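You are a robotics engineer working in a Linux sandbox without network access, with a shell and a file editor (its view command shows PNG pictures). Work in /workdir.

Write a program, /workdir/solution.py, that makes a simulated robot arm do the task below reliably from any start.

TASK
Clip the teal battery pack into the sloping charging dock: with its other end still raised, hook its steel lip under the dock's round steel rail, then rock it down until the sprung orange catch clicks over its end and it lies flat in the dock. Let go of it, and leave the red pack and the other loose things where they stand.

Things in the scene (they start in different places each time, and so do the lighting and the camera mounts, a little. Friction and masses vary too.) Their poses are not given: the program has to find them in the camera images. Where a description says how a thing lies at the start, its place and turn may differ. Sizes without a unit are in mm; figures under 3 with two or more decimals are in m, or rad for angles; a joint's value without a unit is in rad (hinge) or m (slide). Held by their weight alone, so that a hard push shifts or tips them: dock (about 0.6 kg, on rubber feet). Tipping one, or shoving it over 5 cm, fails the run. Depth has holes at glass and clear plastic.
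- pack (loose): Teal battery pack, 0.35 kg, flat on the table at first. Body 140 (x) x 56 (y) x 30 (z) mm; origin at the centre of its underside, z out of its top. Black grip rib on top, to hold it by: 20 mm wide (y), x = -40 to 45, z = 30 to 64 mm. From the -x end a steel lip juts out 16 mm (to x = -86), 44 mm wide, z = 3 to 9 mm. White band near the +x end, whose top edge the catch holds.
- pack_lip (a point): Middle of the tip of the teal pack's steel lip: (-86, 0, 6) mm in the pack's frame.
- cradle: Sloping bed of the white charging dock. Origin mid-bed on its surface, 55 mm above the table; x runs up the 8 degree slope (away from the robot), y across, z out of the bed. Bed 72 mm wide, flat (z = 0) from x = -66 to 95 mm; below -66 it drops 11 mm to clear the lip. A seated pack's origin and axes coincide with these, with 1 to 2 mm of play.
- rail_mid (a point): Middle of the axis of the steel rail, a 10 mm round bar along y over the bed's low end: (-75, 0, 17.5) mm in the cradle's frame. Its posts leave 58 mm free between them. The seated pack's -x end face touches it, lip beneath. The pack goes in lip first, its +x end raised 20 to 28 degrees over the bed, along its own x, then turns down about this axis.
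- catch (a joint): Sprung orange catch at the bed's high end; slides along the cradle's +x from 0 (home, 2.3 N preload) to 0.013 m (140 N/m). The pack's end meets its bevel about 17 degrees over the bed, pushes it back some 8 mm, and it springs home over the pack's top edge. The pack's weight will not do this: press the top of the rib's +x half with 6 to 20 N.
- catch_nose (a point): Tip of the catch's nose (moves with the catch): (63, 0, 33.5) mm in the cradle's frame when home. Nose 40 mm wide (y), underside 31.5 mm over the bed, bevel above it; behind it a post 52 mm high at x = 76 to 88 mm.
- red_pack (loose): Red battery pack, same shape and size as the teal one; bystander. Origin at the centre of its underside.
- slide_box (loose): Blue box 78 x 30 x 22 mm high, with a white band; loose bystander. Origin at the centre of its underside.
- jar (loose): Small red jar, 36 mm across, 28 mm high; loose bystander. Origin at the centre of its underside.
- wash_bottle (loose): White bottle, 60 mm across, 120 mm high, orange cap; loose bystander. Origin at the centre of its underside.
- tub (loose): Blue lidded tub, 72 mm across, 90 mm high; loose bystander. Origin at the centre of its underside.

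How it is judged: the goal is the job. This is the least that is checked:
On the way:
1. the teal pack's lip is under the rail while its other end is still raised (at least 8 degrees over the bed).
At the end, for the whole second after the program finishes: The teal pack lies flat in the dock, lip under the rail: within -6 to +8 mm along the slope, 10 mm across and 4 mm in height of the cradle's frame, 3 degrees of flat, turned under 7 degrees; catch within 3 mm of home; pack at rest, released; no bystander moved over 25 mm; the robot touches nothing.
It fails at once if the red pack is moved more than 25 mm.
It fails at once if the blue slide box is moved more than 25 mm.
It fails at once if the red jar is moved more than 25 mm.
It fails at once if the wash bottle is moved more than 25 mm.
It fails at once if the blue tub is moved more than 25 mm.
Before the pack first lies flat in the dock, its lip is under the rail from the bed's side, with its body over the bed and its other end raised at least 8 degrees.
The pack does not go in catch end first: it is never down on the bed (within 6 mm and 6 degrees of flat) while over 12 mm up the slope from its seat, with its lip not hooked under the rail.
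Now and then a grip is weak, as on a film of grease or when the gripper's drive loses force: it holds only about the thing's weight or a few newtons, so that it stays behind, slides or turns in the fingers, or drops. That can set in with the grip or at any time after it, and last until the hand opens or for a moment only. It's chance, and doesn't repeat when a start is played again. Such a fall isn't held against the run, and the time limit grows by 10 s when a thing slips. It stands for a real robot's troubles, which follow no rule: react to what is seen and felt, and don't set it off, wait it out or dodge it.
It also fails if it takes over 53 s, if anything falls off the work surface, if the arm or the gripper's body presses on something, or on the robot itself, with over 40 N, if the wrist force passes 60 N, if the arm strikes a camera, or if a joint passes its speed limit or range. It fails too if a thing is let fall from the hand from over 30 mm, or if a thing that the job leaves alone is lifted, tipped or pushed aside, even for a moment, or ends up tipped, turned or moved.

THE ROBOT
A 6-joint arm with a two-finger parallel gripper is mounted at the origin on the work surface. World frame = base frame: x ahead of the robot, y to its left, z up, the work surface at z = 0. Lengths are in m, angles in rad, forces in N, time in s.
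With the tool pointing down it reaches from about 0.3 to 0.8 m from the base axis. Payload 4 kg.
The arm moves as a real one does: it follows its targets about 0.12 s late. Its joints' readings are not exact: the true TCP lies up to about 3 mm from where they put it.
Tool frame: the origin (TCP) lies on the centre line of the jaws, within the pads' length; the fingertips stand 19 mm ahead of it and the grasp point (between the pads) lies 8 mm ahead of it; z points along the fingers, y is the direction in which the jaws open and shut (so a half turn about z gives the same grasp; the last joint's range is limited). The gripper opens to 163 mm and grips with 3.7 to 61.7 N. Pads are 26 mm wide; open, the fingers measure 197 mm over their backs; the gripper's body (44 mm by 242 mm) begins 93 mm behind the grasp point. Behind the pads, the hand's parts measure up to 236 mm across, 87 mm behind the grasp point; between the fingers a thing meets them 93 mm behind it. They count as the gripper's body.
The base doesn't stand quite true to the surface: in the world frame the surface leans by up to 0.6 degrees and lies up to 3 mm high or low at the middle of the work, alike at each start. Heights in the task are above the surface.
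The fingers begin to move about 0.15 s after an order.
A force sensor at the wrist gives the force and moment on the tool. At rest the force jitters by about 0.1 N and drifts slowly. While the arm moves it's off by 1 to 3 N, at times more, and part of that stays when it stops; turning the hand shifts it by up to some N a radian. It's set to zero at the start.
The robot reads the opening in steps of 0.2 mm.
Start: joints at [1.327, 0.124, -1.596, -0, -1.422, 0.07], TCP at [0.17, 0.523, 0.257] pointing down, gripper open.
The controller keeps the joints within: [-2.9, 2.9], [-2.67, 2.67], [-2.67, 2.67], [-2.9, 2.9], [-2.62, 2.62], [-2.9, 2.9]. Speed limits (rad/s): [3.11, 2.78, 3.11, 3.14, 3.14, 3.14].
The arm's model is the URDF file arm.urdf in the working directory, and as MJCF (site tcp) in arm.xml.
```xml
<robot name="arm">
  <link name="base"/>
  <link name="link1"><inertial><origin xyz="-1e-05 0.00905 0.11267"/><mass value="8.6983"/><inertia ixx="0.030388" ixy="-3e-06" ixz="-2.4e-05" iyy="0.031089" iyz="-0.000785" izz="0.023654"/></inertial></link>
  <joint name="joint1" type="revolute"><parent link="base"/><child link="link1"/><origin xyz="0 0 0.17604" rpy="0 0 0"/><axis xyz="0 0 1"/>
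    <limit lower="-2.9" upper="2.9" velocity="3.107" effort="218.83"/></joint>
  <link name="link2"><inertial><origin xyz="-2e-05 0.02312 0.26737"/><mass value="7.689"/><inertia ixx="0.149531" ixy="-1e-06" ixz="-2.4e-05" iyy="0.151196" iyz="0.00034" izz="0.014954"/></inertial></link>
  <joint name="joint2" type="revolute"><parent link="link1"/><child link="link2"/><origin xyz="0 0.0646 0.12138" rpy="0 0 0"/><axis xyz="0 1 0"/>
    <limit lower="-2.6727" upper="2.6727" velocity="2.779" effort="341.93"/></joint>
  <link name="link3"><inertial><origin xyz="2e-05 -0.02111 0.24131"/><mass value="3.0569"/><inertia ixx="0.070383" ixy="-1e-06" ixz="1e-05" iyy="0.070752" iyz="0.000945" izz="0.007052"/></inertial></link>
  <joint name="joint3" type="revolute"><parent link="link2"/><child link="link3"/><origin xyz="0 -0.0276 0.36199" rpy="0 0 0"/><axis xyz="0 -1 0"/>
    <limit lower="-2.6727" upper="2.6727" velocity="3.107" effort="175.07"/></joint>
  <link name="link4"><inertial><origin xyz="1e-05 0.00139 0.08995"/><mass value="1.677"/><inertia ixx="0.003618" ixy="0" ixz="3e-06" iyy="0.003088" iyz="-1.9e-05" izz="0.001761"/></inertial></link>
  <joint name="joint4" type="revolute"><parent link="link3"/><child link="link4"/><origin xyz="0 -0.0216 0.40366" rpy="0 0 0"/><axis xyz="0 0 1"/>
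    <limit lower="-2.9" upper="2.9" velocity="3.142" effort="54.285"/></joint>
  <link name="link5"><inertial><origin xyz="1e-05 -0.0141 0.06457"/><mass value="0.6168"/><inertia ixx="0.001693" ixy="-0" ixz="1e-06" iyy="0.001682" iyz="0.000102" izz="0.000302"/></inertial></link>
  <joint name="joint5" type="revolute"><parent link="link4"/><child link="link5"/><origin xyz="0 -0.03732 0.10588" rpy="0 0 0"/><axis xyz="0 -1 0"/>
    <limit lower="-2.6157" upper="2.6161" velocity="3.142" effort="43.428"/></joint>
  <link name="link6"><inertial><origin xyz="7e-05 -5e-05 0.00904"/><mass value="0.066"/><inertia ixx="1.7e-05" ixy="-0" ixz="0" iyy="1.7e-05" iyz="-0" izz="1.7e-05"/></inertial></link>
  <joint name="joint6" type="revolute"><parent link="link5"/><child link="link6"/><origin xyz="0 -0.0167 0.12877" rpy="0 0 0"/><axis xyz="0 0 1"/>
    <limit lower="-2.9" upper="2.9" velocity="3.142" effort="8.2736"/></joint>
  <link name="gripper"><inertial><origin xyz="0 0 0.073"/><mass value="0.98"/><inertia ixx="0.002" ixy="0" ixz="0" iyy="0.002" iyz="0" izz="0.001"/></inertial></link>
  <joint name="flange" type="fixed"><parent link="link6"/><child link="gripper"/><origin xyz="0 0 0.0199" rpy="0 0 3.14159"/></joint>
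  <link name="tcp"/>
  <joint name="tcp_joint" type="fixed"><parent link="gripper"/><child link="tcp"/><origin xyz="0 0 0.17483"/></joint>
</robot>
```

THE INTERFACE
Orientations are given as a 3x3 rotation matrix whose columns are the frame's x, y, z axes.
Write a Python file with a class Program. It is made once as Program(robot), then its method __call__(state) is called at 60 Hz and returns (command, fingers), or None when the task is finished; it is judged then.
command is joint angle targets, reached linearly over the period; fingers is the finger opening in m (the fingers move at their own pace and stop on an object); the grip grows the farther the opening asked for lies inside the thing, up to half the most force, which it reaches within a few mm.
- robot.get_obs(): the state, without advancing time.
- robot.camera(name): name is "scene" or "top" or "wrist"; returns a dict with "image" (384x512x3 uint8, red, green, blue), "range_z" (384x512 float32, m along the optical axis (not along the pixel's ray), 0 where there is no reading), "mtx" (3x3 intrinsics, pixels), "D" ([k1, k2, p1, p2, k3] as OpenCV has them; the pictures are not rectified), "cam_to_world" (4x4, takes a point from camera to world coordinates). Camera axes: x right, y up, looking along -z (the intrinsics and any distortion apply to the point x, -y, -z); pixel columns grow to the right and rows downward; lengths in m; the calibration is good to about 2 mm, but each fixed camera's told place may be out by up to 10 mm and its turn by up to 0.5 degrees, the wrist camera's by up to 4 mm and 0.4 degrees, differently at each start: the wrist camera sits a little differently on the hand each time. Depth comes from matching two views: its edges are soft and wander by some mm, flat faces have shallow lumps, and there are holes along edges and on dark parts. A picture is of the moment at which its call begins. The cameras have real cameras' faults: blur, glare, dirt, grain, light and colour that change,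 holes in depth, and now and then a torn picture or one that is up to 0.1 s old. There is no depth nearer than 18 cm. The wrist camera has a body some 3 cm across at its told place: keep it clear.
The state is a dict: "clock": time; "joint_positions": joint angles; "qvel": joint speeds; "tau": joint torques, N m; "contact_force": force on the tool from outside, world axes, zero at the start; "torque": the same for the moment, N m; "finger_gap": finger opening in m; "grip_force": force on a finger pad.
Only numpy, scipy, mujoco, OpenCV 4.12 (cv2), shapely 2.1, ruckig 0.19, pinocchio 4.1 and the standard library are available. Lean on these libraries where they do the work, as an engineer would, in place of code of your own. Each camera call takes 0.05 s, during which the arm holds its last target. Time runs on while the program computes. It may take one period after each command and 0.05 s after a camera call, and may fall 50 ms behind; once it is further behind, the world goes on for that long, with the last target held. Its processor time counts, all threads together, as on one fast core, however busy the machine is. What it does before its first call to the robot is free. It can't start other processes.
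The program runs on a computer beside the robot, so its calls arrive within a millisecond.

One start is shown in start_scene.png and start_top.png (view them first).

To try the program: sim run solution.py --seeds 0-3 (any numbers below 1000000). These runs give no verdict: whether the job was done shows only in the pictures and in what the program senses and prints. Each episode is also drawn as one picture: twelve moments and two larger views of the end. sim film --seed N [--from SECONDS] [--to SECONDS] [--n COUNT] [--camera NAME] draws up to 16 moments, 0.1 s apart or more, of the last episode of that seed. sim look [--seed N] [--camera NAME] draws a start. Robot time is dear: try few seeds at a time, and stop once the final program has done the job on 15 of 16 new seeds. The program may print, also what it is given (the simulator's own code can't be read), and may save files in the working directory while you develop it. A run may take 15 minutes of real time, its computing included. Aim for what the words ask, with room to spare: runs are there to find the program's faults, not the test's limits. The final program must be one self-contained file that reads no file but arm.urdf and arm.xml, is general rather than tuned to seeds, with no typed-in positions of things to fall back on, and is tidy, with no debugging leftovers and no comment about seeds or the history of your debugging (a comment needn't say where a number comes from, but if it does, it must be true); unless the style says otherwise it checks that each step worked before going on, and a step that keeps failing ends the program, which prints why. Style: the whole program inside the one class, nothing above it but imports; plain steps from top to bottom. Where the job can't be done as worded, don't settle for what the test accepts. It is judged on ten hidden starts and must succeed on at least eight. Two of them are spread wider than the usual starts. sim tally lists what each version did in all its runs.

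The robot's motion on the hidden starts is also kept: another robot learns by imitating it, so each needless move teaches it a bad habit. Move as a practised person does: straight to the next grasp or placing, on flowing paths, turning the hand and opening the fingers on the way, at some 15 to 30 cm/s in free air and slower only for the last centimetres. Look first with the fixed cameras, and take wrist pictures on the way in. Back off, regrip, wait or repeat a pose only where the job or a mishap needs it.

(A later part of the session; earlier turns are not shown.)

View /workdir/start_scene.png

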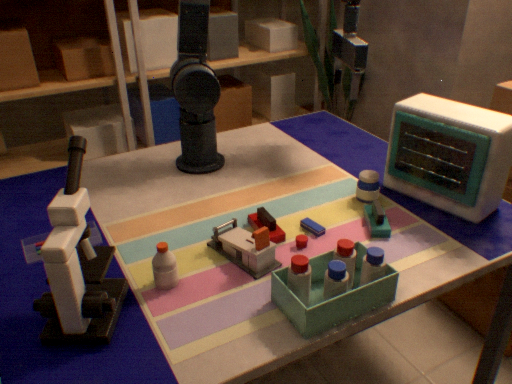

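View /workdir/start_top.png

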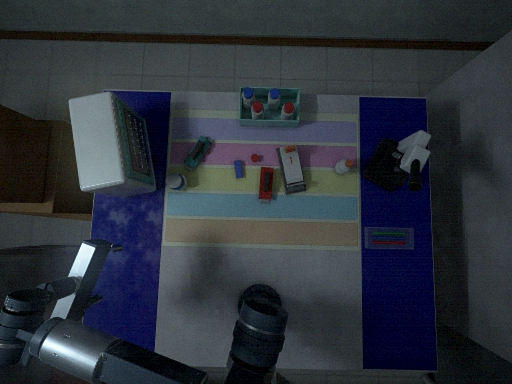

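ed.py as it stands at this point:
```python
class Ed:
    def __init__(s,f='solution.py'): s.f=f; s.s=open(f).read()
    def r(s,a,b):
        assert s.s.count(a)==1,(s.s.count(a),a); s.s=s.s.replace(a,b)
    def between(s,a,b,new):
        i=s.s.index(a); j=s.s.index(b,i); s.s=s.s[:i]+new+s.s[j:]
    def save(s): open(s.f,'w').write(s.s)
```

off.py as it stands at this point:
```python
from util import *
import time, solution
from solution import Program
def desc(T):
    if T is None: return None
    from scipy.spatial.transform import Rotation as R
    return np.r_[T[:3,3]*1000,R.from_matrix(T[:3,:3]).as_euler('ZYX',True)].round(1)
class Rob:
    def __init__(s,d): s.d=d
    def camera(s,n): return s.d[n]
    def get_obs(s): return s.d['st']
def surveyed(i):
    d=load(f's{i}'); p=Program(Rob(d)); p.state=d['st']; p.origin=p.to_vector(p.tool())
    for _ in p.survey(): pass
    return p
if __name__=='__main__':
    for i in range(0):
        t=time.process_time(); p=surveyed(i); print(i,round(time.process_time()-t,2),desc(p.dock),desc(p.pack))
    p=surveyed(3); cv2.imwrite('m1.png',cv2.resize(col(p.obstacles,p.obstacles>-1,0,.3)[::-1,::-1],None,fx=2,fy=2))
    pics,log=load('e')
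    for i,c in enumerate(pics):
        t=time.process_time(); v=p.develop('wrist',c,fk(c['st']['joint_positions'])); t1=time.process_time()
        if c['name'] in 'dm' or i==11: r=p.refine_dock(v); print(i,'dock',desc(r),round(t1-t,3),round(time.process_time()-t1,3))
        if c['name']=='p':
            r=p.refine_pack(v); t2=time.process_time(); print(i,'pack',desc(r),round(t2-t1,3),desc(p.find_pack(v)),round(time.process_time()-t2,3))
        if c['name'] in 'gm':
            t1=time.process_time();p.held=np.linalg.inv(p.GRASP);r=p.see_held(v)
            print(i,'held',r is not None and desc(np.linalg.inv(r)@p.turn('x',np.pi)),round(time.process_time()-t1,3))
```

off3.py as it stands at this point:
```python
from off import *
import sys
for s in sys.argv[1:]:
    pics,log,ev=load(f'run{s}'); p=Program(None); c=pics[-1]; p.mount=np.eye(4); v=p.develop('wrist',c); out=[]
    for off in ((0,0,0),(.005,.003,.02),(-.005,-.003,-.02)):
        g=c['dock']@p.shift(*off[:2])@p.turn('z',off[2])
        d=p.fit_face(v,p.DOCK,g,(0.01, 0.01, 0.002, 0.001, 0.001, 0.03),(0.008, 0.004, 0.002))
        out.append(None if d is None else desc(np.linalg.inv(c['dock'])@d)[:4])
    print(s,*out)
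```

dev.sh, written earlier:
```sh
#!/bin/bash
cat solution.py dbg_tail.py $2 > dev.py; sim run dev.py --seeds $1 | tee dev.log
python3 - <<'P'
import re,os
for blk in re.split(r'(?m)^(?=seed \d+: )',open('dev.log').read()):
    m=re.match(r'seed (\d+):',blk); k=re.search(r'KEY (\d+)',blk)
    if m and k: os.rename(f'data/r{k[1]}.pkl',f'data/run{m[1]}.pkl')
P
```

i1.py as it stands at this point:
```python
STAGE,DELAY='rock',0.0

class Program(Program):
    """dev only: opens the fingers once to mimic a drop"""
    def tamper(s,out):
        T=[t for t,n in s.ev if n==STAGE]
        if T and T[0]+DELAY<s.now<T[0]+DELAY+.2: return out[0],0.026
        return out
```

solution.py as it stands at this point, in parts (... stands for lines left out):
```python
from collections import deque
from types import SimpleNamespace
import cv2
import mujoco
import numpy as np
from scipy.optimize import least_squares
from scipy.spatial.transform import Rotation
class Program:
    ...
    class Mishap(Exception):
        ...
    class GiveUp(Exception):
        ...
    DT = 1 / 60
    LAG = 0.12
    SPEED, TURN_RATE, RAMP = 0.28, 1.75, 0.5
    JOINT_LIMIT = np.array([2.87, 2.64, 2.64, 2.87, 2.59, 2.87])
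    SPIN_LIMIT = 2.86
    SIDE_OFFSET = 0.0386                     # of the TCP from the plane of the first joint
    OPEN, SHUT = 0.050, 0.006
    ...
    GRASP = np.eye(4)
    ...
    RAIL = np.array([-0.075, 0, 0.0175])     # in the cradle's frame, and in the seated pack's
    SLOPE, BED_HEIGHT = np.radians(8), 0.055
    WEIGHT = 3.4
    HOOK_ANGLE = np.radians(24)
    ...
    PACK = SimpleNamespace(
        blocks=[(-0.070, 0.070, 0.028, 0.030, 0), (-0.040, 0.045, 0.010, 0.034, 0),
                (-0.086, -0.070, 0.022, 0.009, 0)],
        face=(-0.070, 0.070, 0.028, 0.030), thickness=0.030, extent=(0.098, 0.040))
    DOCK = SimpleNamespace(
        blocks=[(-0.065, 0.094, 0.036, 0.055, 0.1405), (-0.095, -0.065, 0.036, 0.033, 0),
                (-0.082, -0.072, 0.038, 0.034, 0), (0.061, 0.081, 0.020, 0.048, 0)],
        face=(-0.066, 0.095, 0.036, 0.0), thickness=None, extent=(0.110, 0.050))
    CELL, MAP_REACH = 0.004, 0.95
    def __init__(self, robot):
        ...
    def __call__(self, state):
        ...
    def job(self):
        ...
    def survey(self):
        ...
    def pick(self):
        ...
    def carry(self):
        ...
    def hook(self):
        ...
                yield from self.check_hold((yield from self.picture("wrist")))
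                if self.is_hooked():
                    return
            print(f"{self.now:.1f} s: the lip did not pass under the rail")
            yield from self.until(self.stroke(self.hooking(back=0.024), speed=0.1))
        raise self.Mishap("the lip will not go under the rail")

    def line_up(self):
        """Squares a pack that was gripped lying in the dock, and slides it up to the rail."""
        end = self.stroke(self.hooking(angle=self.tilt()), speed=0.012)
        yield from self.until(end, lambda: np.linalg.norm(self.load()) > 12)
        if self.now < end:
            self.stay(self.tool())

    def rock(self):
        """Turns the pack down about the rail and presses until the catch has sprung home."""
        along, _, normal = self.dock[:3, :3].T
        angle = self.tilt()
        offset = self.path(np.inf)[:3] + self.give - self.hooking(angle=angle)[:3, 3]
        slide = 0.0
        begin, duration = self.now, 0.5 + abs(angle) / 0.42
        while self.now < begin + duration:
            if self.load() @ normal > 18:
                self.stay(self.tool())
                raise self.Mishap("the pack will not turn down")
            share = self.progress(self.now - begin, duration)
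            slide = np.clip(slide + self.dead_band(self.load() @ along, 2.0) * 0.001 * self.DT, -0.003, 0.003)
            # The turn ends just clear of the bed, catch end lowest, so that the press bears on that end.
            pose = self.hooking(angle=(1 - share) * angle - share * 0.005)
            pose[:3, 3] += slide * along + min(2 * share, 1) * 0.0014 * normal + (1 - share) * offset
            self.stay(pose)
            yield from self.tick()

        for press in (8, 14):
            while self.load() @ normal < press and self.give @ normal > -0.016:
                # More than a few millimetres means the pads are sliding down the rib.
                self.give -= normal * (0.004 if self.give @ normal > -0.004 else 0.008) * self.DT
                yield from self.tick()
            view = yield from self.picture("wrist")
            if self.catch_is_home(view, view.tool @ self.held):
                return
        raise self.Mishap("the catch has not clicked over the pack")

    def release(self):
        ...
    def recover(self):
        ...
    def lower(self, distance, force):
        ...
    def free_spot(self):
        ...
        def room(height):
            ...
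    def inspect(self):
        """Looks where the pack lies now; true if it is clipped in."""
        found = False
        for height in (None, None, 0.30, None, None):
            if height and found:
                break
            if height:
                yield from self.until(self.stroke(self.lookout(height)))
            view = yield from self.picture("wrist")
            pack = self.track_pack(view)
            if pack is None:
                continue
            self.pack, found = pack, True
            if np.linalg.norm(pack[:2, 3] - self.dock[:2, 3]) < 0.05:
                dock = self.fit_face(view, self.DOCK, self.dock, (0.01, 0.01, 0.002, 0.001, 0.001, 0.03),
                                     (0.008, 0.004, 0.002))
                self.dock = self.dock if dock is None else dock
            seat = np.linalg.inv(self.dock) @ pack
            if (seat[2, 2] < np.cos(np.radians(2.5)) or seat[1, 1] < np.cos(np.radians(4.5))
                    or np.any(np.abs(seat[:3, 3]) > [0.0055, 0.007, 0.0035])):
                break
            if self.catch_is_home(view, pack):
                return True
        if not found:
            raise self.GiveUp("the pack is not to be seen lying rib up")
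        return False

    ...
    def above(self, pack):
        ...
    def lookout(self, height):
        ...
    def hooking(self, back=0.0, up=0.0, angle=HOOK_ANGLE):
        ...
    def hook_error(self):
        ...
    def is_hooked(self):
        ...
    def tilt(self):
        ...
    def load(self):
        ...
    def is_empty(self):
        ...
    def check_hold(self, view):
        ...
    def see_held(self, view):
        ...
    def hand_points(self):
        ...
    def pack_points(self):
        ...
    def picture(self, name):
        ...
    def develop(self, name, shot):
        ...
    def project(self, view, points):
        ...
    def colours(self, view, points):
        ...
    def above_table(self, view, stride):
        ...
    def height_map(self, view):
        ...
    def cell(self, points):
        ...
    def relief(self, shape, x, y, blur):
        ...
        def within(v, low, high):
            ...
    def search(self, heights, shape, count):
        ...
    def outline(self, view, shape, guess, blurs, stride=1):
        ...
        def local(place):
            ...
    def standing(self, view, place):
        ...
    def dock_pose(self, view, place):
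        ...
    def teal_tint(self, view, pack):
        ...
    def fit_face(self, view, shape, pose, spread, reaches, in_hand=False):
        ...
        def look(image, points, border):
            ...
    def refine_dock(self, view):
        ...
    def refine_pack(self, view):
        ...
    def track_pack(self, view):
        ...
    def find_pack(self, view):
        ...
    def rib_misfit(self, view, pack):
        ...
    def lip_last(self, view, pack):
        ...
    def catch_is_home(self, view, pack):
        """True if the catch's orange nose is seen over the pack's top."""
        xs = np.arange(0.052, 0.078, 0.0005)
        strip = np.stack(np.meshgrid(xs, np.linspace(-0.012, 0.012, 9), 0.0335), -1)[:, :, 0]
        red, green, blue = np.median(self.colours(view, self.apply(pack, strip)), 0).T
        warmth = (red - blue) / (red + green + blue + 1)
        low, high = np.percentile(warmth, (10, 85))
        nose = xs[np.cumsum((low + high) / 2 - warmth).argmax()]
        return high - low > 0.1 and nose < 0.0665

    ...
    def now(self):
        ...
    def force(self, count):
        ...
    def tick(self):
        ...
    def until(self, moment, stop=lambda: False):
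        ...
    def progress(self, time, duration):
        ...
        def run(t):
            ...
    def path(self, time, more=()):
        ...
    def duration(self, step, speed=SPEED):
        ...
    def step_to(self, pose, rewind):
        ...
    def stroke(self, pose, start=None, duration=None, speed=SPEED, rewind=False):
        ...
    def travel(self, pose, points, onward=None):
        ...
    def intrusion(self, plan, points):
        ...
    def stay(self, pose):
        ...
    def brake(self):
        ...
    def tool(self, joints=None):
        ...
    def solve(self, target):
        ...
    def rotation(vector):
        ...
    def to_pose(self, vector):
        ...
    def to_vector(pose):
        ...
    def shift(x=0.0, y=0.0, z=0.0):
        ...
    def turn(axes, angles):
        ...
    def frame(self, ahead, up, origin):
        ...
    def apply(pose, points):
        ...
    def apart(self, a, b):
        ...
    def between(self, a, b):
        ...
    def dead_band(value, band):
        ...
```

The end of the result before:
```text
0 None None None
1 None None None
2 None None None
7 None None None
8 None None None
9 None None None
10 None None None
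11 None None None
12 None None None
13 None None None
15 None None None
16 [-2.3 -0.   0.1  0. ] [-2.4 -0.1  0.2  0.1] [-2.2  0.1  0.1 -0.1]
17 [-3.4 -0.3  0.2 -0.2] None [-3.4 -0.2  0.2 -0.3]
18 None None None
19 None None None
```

```bash
cd /workdir; python3 - <<'E'
from ed import Ed
e=Ed()
e.between("            if np.linalg.norm(pack[:2, 3] - self.dock","            seat =","")
e.r("[0.0055, 0.007, 0.0035]","[0.012, 0.007, 0.004]")
e.between("    def line_up(self):","    def rock",'''    def line_up(self):
        """Squares a pack that was gripped lying in the dock, and feels for the rail with its end face."""
        along = self.dock[:3, 0]
        end = self.stroke(self.hooking(back=-0.006, angle=self.tilt()), speed=0.012)
        yield from self.until(self.now + 0.3)
        yield from self.until(end, lambda: self.load() @ along > 3.5 or np.linalg.norm(self.load()) > 15)
        self.stay(self.tool())
        if self.hook_error()[0] > 0.008:
            yield from self.hook()

''')
e.r("share * 0.005)\n            pose[:3, 3] += slide * along + min(2 * share, 1) * 0.0014 * normal + (1 - share) * offset",
    "share * 0.005)\n            pose[:3, 3] += slide * along + min(2 * share, 1) * 0.0014 * normal + (1 - share) * offset")
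e.r('''        slide = 0.0
''','''        slide = offset @ along
        offset -= slide * along
''')
e.r("self.DT, -0.003, 0.003)","self.DT, -0.007, 0.005)")
e.r('''"""True if the catch's orange nose is seen over the pack's top."""''','''"""True if the catch's orange nose is seen over the pack's top, as far as over a seated pack."""''')
e.r("xs = np.arange(0.052, 0.078, 0.0005)","xs = np.arange(0.050, 0.078, 0.0005)")
e.r("return high - low > 0.1 and nose < 0.0665","return high - low > 0.1 and 0.058 < nose < 0.0665")
e.save()
E
sed 's/return high - low > 0.1 and.*/return round(float(nose*1000),1),round(float(high-low),2)/' solution.py > tmp_sol.py
cat > off3.py <<'E'
from off import *
from tmp_sol import Program
import sys
for s in sys.argv[1:]:
    pics,log,ev=load(f'run{s}'); p=Program(None); p.mount=np.linalg.inv(pics[-1]['cam_to_world']@np.diag([1,-1,-1,1]))@pics[-1]['tool']; out=[]
    t0=[t for t,n in ev if n=='rock'][-1]; t1=[t for t,n in ev if n=='hook'][-1]
    for c in pics:
        if c['name']!='wrist': continue
        v=p.develop('wrist',c)
        if c['t']>t0+.2:
            p.pack=c['pack']; out.append(p.catch_is_home(v,v.tool@c['held'] if c['held'] is not None else p.track_pack(v)))
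        elif t1-.7<c['t']<t1-.25:
            p.dock=c['dock']; d=p.refine_dock(v); out.append(None if d is None else desc(np.linalg.inv(pics[-1]['dock'])@d)[:4])
    print(s,*out)
E
python3 off3.py 0 1 2 7 8 9 10 11 12 13 15 16 17 18 19
./dev.sh 20 i2.py | grep -v -e gap -e drawn; (echo "STAGE,DELAY='hook',0.2"; cat inj.py) > i1.py; ./dev.sh 18 i1.py | grep -v gap;  (echo "STAGE,DELAY='rock',0.0"; cat inj.py) > i1.py; ./dev.sh 19 i1.py | grep -v gap
```

```text
0 [-0.1 -0.2 -0.   0. ] [ 0.1  0.2  0.  -0. ] (62.0, 0.47) (62.5, 0.49)
1 None [-0.9 -0.3 -0.   0.3] (62.5, 0.58) (60.5, 0.58)
2 [-0.3 -0.3  0.1  0. ] [-0.4  0.4 -0.1  0. ] (61.0, 0.48) (61.0, 0.49)
7 [ 0.   0.2 -0.1  0.1] [ 0.1 -0.2  0.1  0. ] (71.5, 0.48) (64.5, 0.54) (62.5, 0.55)
8 [-0.1 -0.1  0.  -0. ] [ 0.1  0.  -0.1  0.1] (62.0, 0.53) (61.5, 0.54)
9 [ 0.   0.  -0.1  0. ] [-0.  -0.1  0.  -0. ] [ 0.  -0.2  0.2  0.1] (62.0, 0.45) (61.5, 0.46)
10 [ 0.   0.3 -0.1 -0.1] [-0.3 -0.2  0.1  0.1] [-0.2 -0.3  0.1  0.1] (60.5, 0.53) (59.5, 0.53)
11 [-0.  -0.2  0.  -0.2] [-0.2  0.2 -0.1  0.2] (61.0, 0.47) (61.0, 0.49)
12 [-0.2 -0.1  0.  -0.1] [ 0.2  0.1 -0.  -0. ] (61.5, 0.67) (60.5, 0.75)
13 [-0.3  0.1  0.1 -0. ] [ 0.2 -0.1 -0.1  0. ] (63.0, 0.56) (61.5, 0.58)
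15 [ 0.2  0.   0.1 -0.3] [-0.1 -0.  -0.2  0.1] (71.0, 0.45) (64.0, 0.56) (60.5, 0.56)
16 [ 0.5 -0.  -0.   0.1] [ 0.2  0.1  0.1 -0.1] (60.5, 0.54) (60.5, 0.47)
17 [ 0.   0.1 -0.  -0. ] [-0.1 -0.1  0.  -0.1] (61.0, 0.56) (60.0, 0.54)
18 [ 0.1 -0.3  0.1  0.1] [-0.1  0.2 -0.1 -0.1] (70.5, 0.32) (64.0, 0.47) (62.0, 0.44)
19 [-0.2 -0.1  0.1  0. ] [ 0.2  0.2 -0.1 -0. ] (63.5, 0.58) (56.0, 0.59)
seed 20: ran (15.67 s, 0.2 s of it while the program computed)
  peaks (forces smoothed over 0.04 s; joint_speed as a share of its limit): {'wrist_N': 18.33, 'joint_speed': 0.88}
  printed:
    [3.54] pack 608.2 -165.4 3.0 121.5 -0.2 0.2
    [3.99] pack 607.9 -165.6 2.7 121.5 -0.2 0.2
    [4.88] held 7.7 -0.9 57.0 0.0 -4.1 0.0 | was 7.8 -0.0 57.2 -0.0 -4.0 0.0
    [5.14] held 7.9 -0.8 57.0 0.0 -4.1 -0.0 | was 7.7 -0.8 57.2 -0.0 -4.0 0.0
    [5.41] held 7.7 -0.9 57.0 0.0 -4.1 -0.0 | was 7.7 -0.8 57.2 -0.0 -4.0 0.0
    [5.67] held -6.6 -0.7 56.8 0.0 -4.3 -0.0 | was 7.7 -0.8 57.2 -0.0 -4.0 0.0
    [5.74] held 7.9 -0.8 57.3 -0.0 -3.8 -0.0 | was 7.7 -0.8 57.2 -0.0 -4.0 0.0
    [6.01] held 8.7 -0.8 57.0 0.0 -4.1 -0.0 | was 7.7 -0.8 57.2 -0.0 -4.0 0.0
    [6.28] held 8.3 -0.7 56.8 0.0 -4.4 -0.0 | was 7.7 -0.8 57.2 -0.0 -4.0 0.0
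    [6.56] held 8.5 -0.8 57.1 -0.0 -4.0 -0.0 | was 7.7 -0.8 57.2 -0.0 -4.0 0.0
    [6.83] held 8.0 -0.8 56.9 -0.0 -4.2 -0.0 | was 7.7 -0.8 57.2 -0.0 -4.0 0.0
    [7.04] dock 454.9 279.1 60.9 0.8 -7.5 0.4 | tool y -131
    [7.19] dock 454.6 279.2 60.8 0.9 -7.5 0.2 | tool y -110
    [7.21] held 7.8 -0.8 57.0 0.0 -4.1 -0.0 | was 7.7 -0.8 57.2 -0.0 -4.0 0.0
    [7.62] held 8.1 -0.8 56.9 0.0 -4.3 -0.0 | was 7.7 -0.8 57.2 -0.0 -4.0 0.0
    [9.41] held 7.9 -0.8 57.0 -0.0 -4.1 -0.0 | was 7.7 -0.8 57.2 -0.0 -4.0 0.0
    [9.41] hook err [0.1 0.2 0.  0.6]
    [12.91] catch True -0.4 0.6 -9.6 -0.0 0.3 0.1
    [14.29] found (dock frame) -1.8 1.1 0.0 -0.0 -0.0 0.4
    [14.29] track (dock frame) -1.8 1.1 0.0 -0.0 -0.0 0.4
    [14.29] catch True -1.8 1.1 0.0 -0.0 -0.0 0.4
    The pack is clipped in.
    KEY 4564669509
1 run
seed 18: ran (16.37 s, 0.22 s of it while the program computed)
  peaks (forces smoothed over 0.04 s; joint_speed as a share of its limit): {'wrist_N': 18.52, 'joint_speed': 0.89}
  printed:
    [3.44] pack 496.3 -199.1 3.7 129.7 -0.3 -0.0
    [3.89] pack 496.7 -199.2 3.7 130.1 -0.4 -0.0
    [4.76] held 7.6 -0.1 56.9 0.0 -4.2 -0.0 | was 7.9 -0.0 57.1 -0.0 -4.0 0.0
    [5.03] held 8.1 -0.2 57.1 0.0 -4.0 -0.0 | was 7.7 -0.1 57.1 -0.0 -4.0 0.0
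    [5.31] held 8.2 -0.3 57.2 0.0 -3.8 -0.0 | was 7.7 -0.1 57.1 -0.0 -4.0 0.0
    [5.58] held 8.1 -0.2 57.0 0.0 -4.0 -0.0 | was 7.7 -0.1 57.1 -0.0 -4.0 0.0
    [5.84] held 9.4 -0.1 57.1 0.1 -3.9 -0.0 | was 7.7 -0.1 57.1 -0.0 -4.0 0.0
    [6.12] held 7.7 -0.0 56.8 0.0 -4.4 -0.0 | was 7.7 -0.1 57.1 -0.0 -4.0 0.0
    [6.39] held 7.8 -0.3 56.9 0.0 -4.2 -0.0 | was 7.7 -0.1 57.1 -0.0 -4.0 0.0
    [6.66] held 8.0 -0.1 57.0 0.0 -4.0 -0.0 | was 7.7 -0.1 57.1 -0.0 -4.0 0.0
    [6.92] held 8.0 -0.2 57.0 0.1 -4.1 -0.0 | was 7.7 -0.1 57.1 -0.0 -4.0 0.0
    [7.22] dock 516.5 278.8 60.3 -11.8 -7.7 0.3 | tool y -135
    [7.38] dock 516.5 279.3 60.1 -11.8 -7.7 0.2 | tool y -115
    [7.39] held 8.0 -0.2 56.9 0.0 -4.1 -0.0 | was 7.7 -0.1 57.1 -0.0 -4.0 0.0
    [7.83] held 8.8 -0.1 56.8 0.0 -4.3 -0.0 | was 7.7 -0.1 57.1 -0.0 -4.0 0.0
    8.4 s: the lip did not pass under the rail
    [8.62] held False | was 7.7 -0.1 57.1 -0.0 -4.0 0.0
    [8.69] held False | was 7.7 -0.1 57.1 -0.0 -4.0 0.0
    8.7 s: the pack has slipped in the fingers
    [9.89] found (dock frame) 1.8 0.4 20.1 -0.2 -18.4 0.1
    [9.89] track (dock frame) 1.8 0.4 20.1 -0.2 -18.4 0.1
    [9.96] track (dock frame) 1.5 0.4 19.9 -0.2 -18.3 0.2
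    [9.96] pack 515.4 279.5 80.2 -12.1 -26.0 0.5
    [10.56] track (dock frame) 1.7 0.8 20.5 -0.5 -18.3 0.5
    [10.56] pack 515.6 279.9 80.7 -12.5 -26.0 0.9
    [11.44] held 7.5 -0.0 57.1 0.0 -4.2 0.0 | was 7.9 -0.0 57.1 -0.0 -4.0 0.0
    [11.99] hook err [-1.2  0.7 -3.4  8.9]
    [13.86] catch True 0.2 -0.2 0.2 0.0 0.3 -0.0
    [14.99] track (dock frame) 0.6 0.2 0.2 -0.2 0.0 -0.1
    [14.99] catch True 0.6 0.2 0.2 -0.2 0.0 -0.1
    The pack is clipped in.
    KEY 4583339266
seed 18 drawn, picture: /workdir/pics/film_42_18.png
1 run
seed 19: ran (12.82 s, 0.18 s of it while the program computed)
  peaks (forces smoothed over 0.04 s; joint_speed as a share of its limit): {'wrist_N': 27.93, 'joint_speed': 0.78}
  printed:
    [3.57] pack 560.4 -207.7 0.5 127.9 -0.6 0.0
    [4.02] pack 560.8 -208.4 0.7 127.7 -0.6 0.0
    [4.88] held 8.1 -2.6 57.1 -0.1 -4.1 -0.0 | was 7.5 -0.0 57.2 -0.0 -3.9 0.0
    [5.15] held 8.6 -2.7 57.1 0.0 -4.1 -0.0 | was 8.2 -2.7 57.3 -0.0 -3.9 0.0
    [5.43] held 8.7 -2.8 56.9 -0.0 -4.2 -0.0 | was 8.2 -2.7 57.3 -0.0 -3.9 0.0
    [5.70] held 8.7 -2.7 57.0 0.0 -4.1 -0.0 | was 8.2 -2.7 57.3 -0.0 -3.9 0.0
    [5.97] held 8.0 -2.7 57.1 -0.0 -4.0 -0.1 | was 8.2 -2.7 57.3 -0.0 -3.9 0.0
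    [6.25] held 7.8 -2.6 57.2 -0.0 -4.0 -0.1 | was 8.2 -2.7 57.3 -0.0 -3.9 0.0
    [6.52] held 7.7 -2.7 57.1 0.0 -4.1 -0.0 | was 8.2 -2.7 57.3 -0.0 -3.9 0.0
    [6.78] held 7.8 -2.8 57.1 0.0 -4.1 -0.0 | was 8.2 -2.7 57.3 -0.0 -3.9 0.0
    [7.00] dock 615.4 -3.9 57.0 -12.6 -8.0 0.3 | tool y -118
    [7.15] dock 615.7 -3.7 57.0 -12.6 -8.0 0.2 | tool y -109
    [7.17] held 8.1 -2.8 57.0 0.0 -4.1 0.0 | was 8.2 -2.7 57.3 -0.0 -3.9 0.0
    [7.58] held 7.8 -2.7 56.9 0.0 -4.3 -0.0 | was 8.2 -2.7 57.3 -0.0 -3.9 0.0
    [9.28] held 7.7 -2.6 56.8 -0.0 -4.5 -0.0 | was 8.2 -2.7 57.3 -0.0 -3.9 0.0
    [9.28] hook err [0.1 0.  0.  0.1]
    10.4 s: the pack will not turn down
    [11.47] found (dock frame) -0.0 2.5 -0.3 -0.4 0.1 0.5
    [11.47] track (dock frame) -0.0 2.5 -0.3 -0.4 0.1 0.5
    [11.47] catch True -0.0 2.5 -0.3 -0.4 0.1 0.5
    The pack is clipped in.
    KEY 4604809139
seed 19 drawn, picture: /workdir/pics/film_43_19.png
1 run
```

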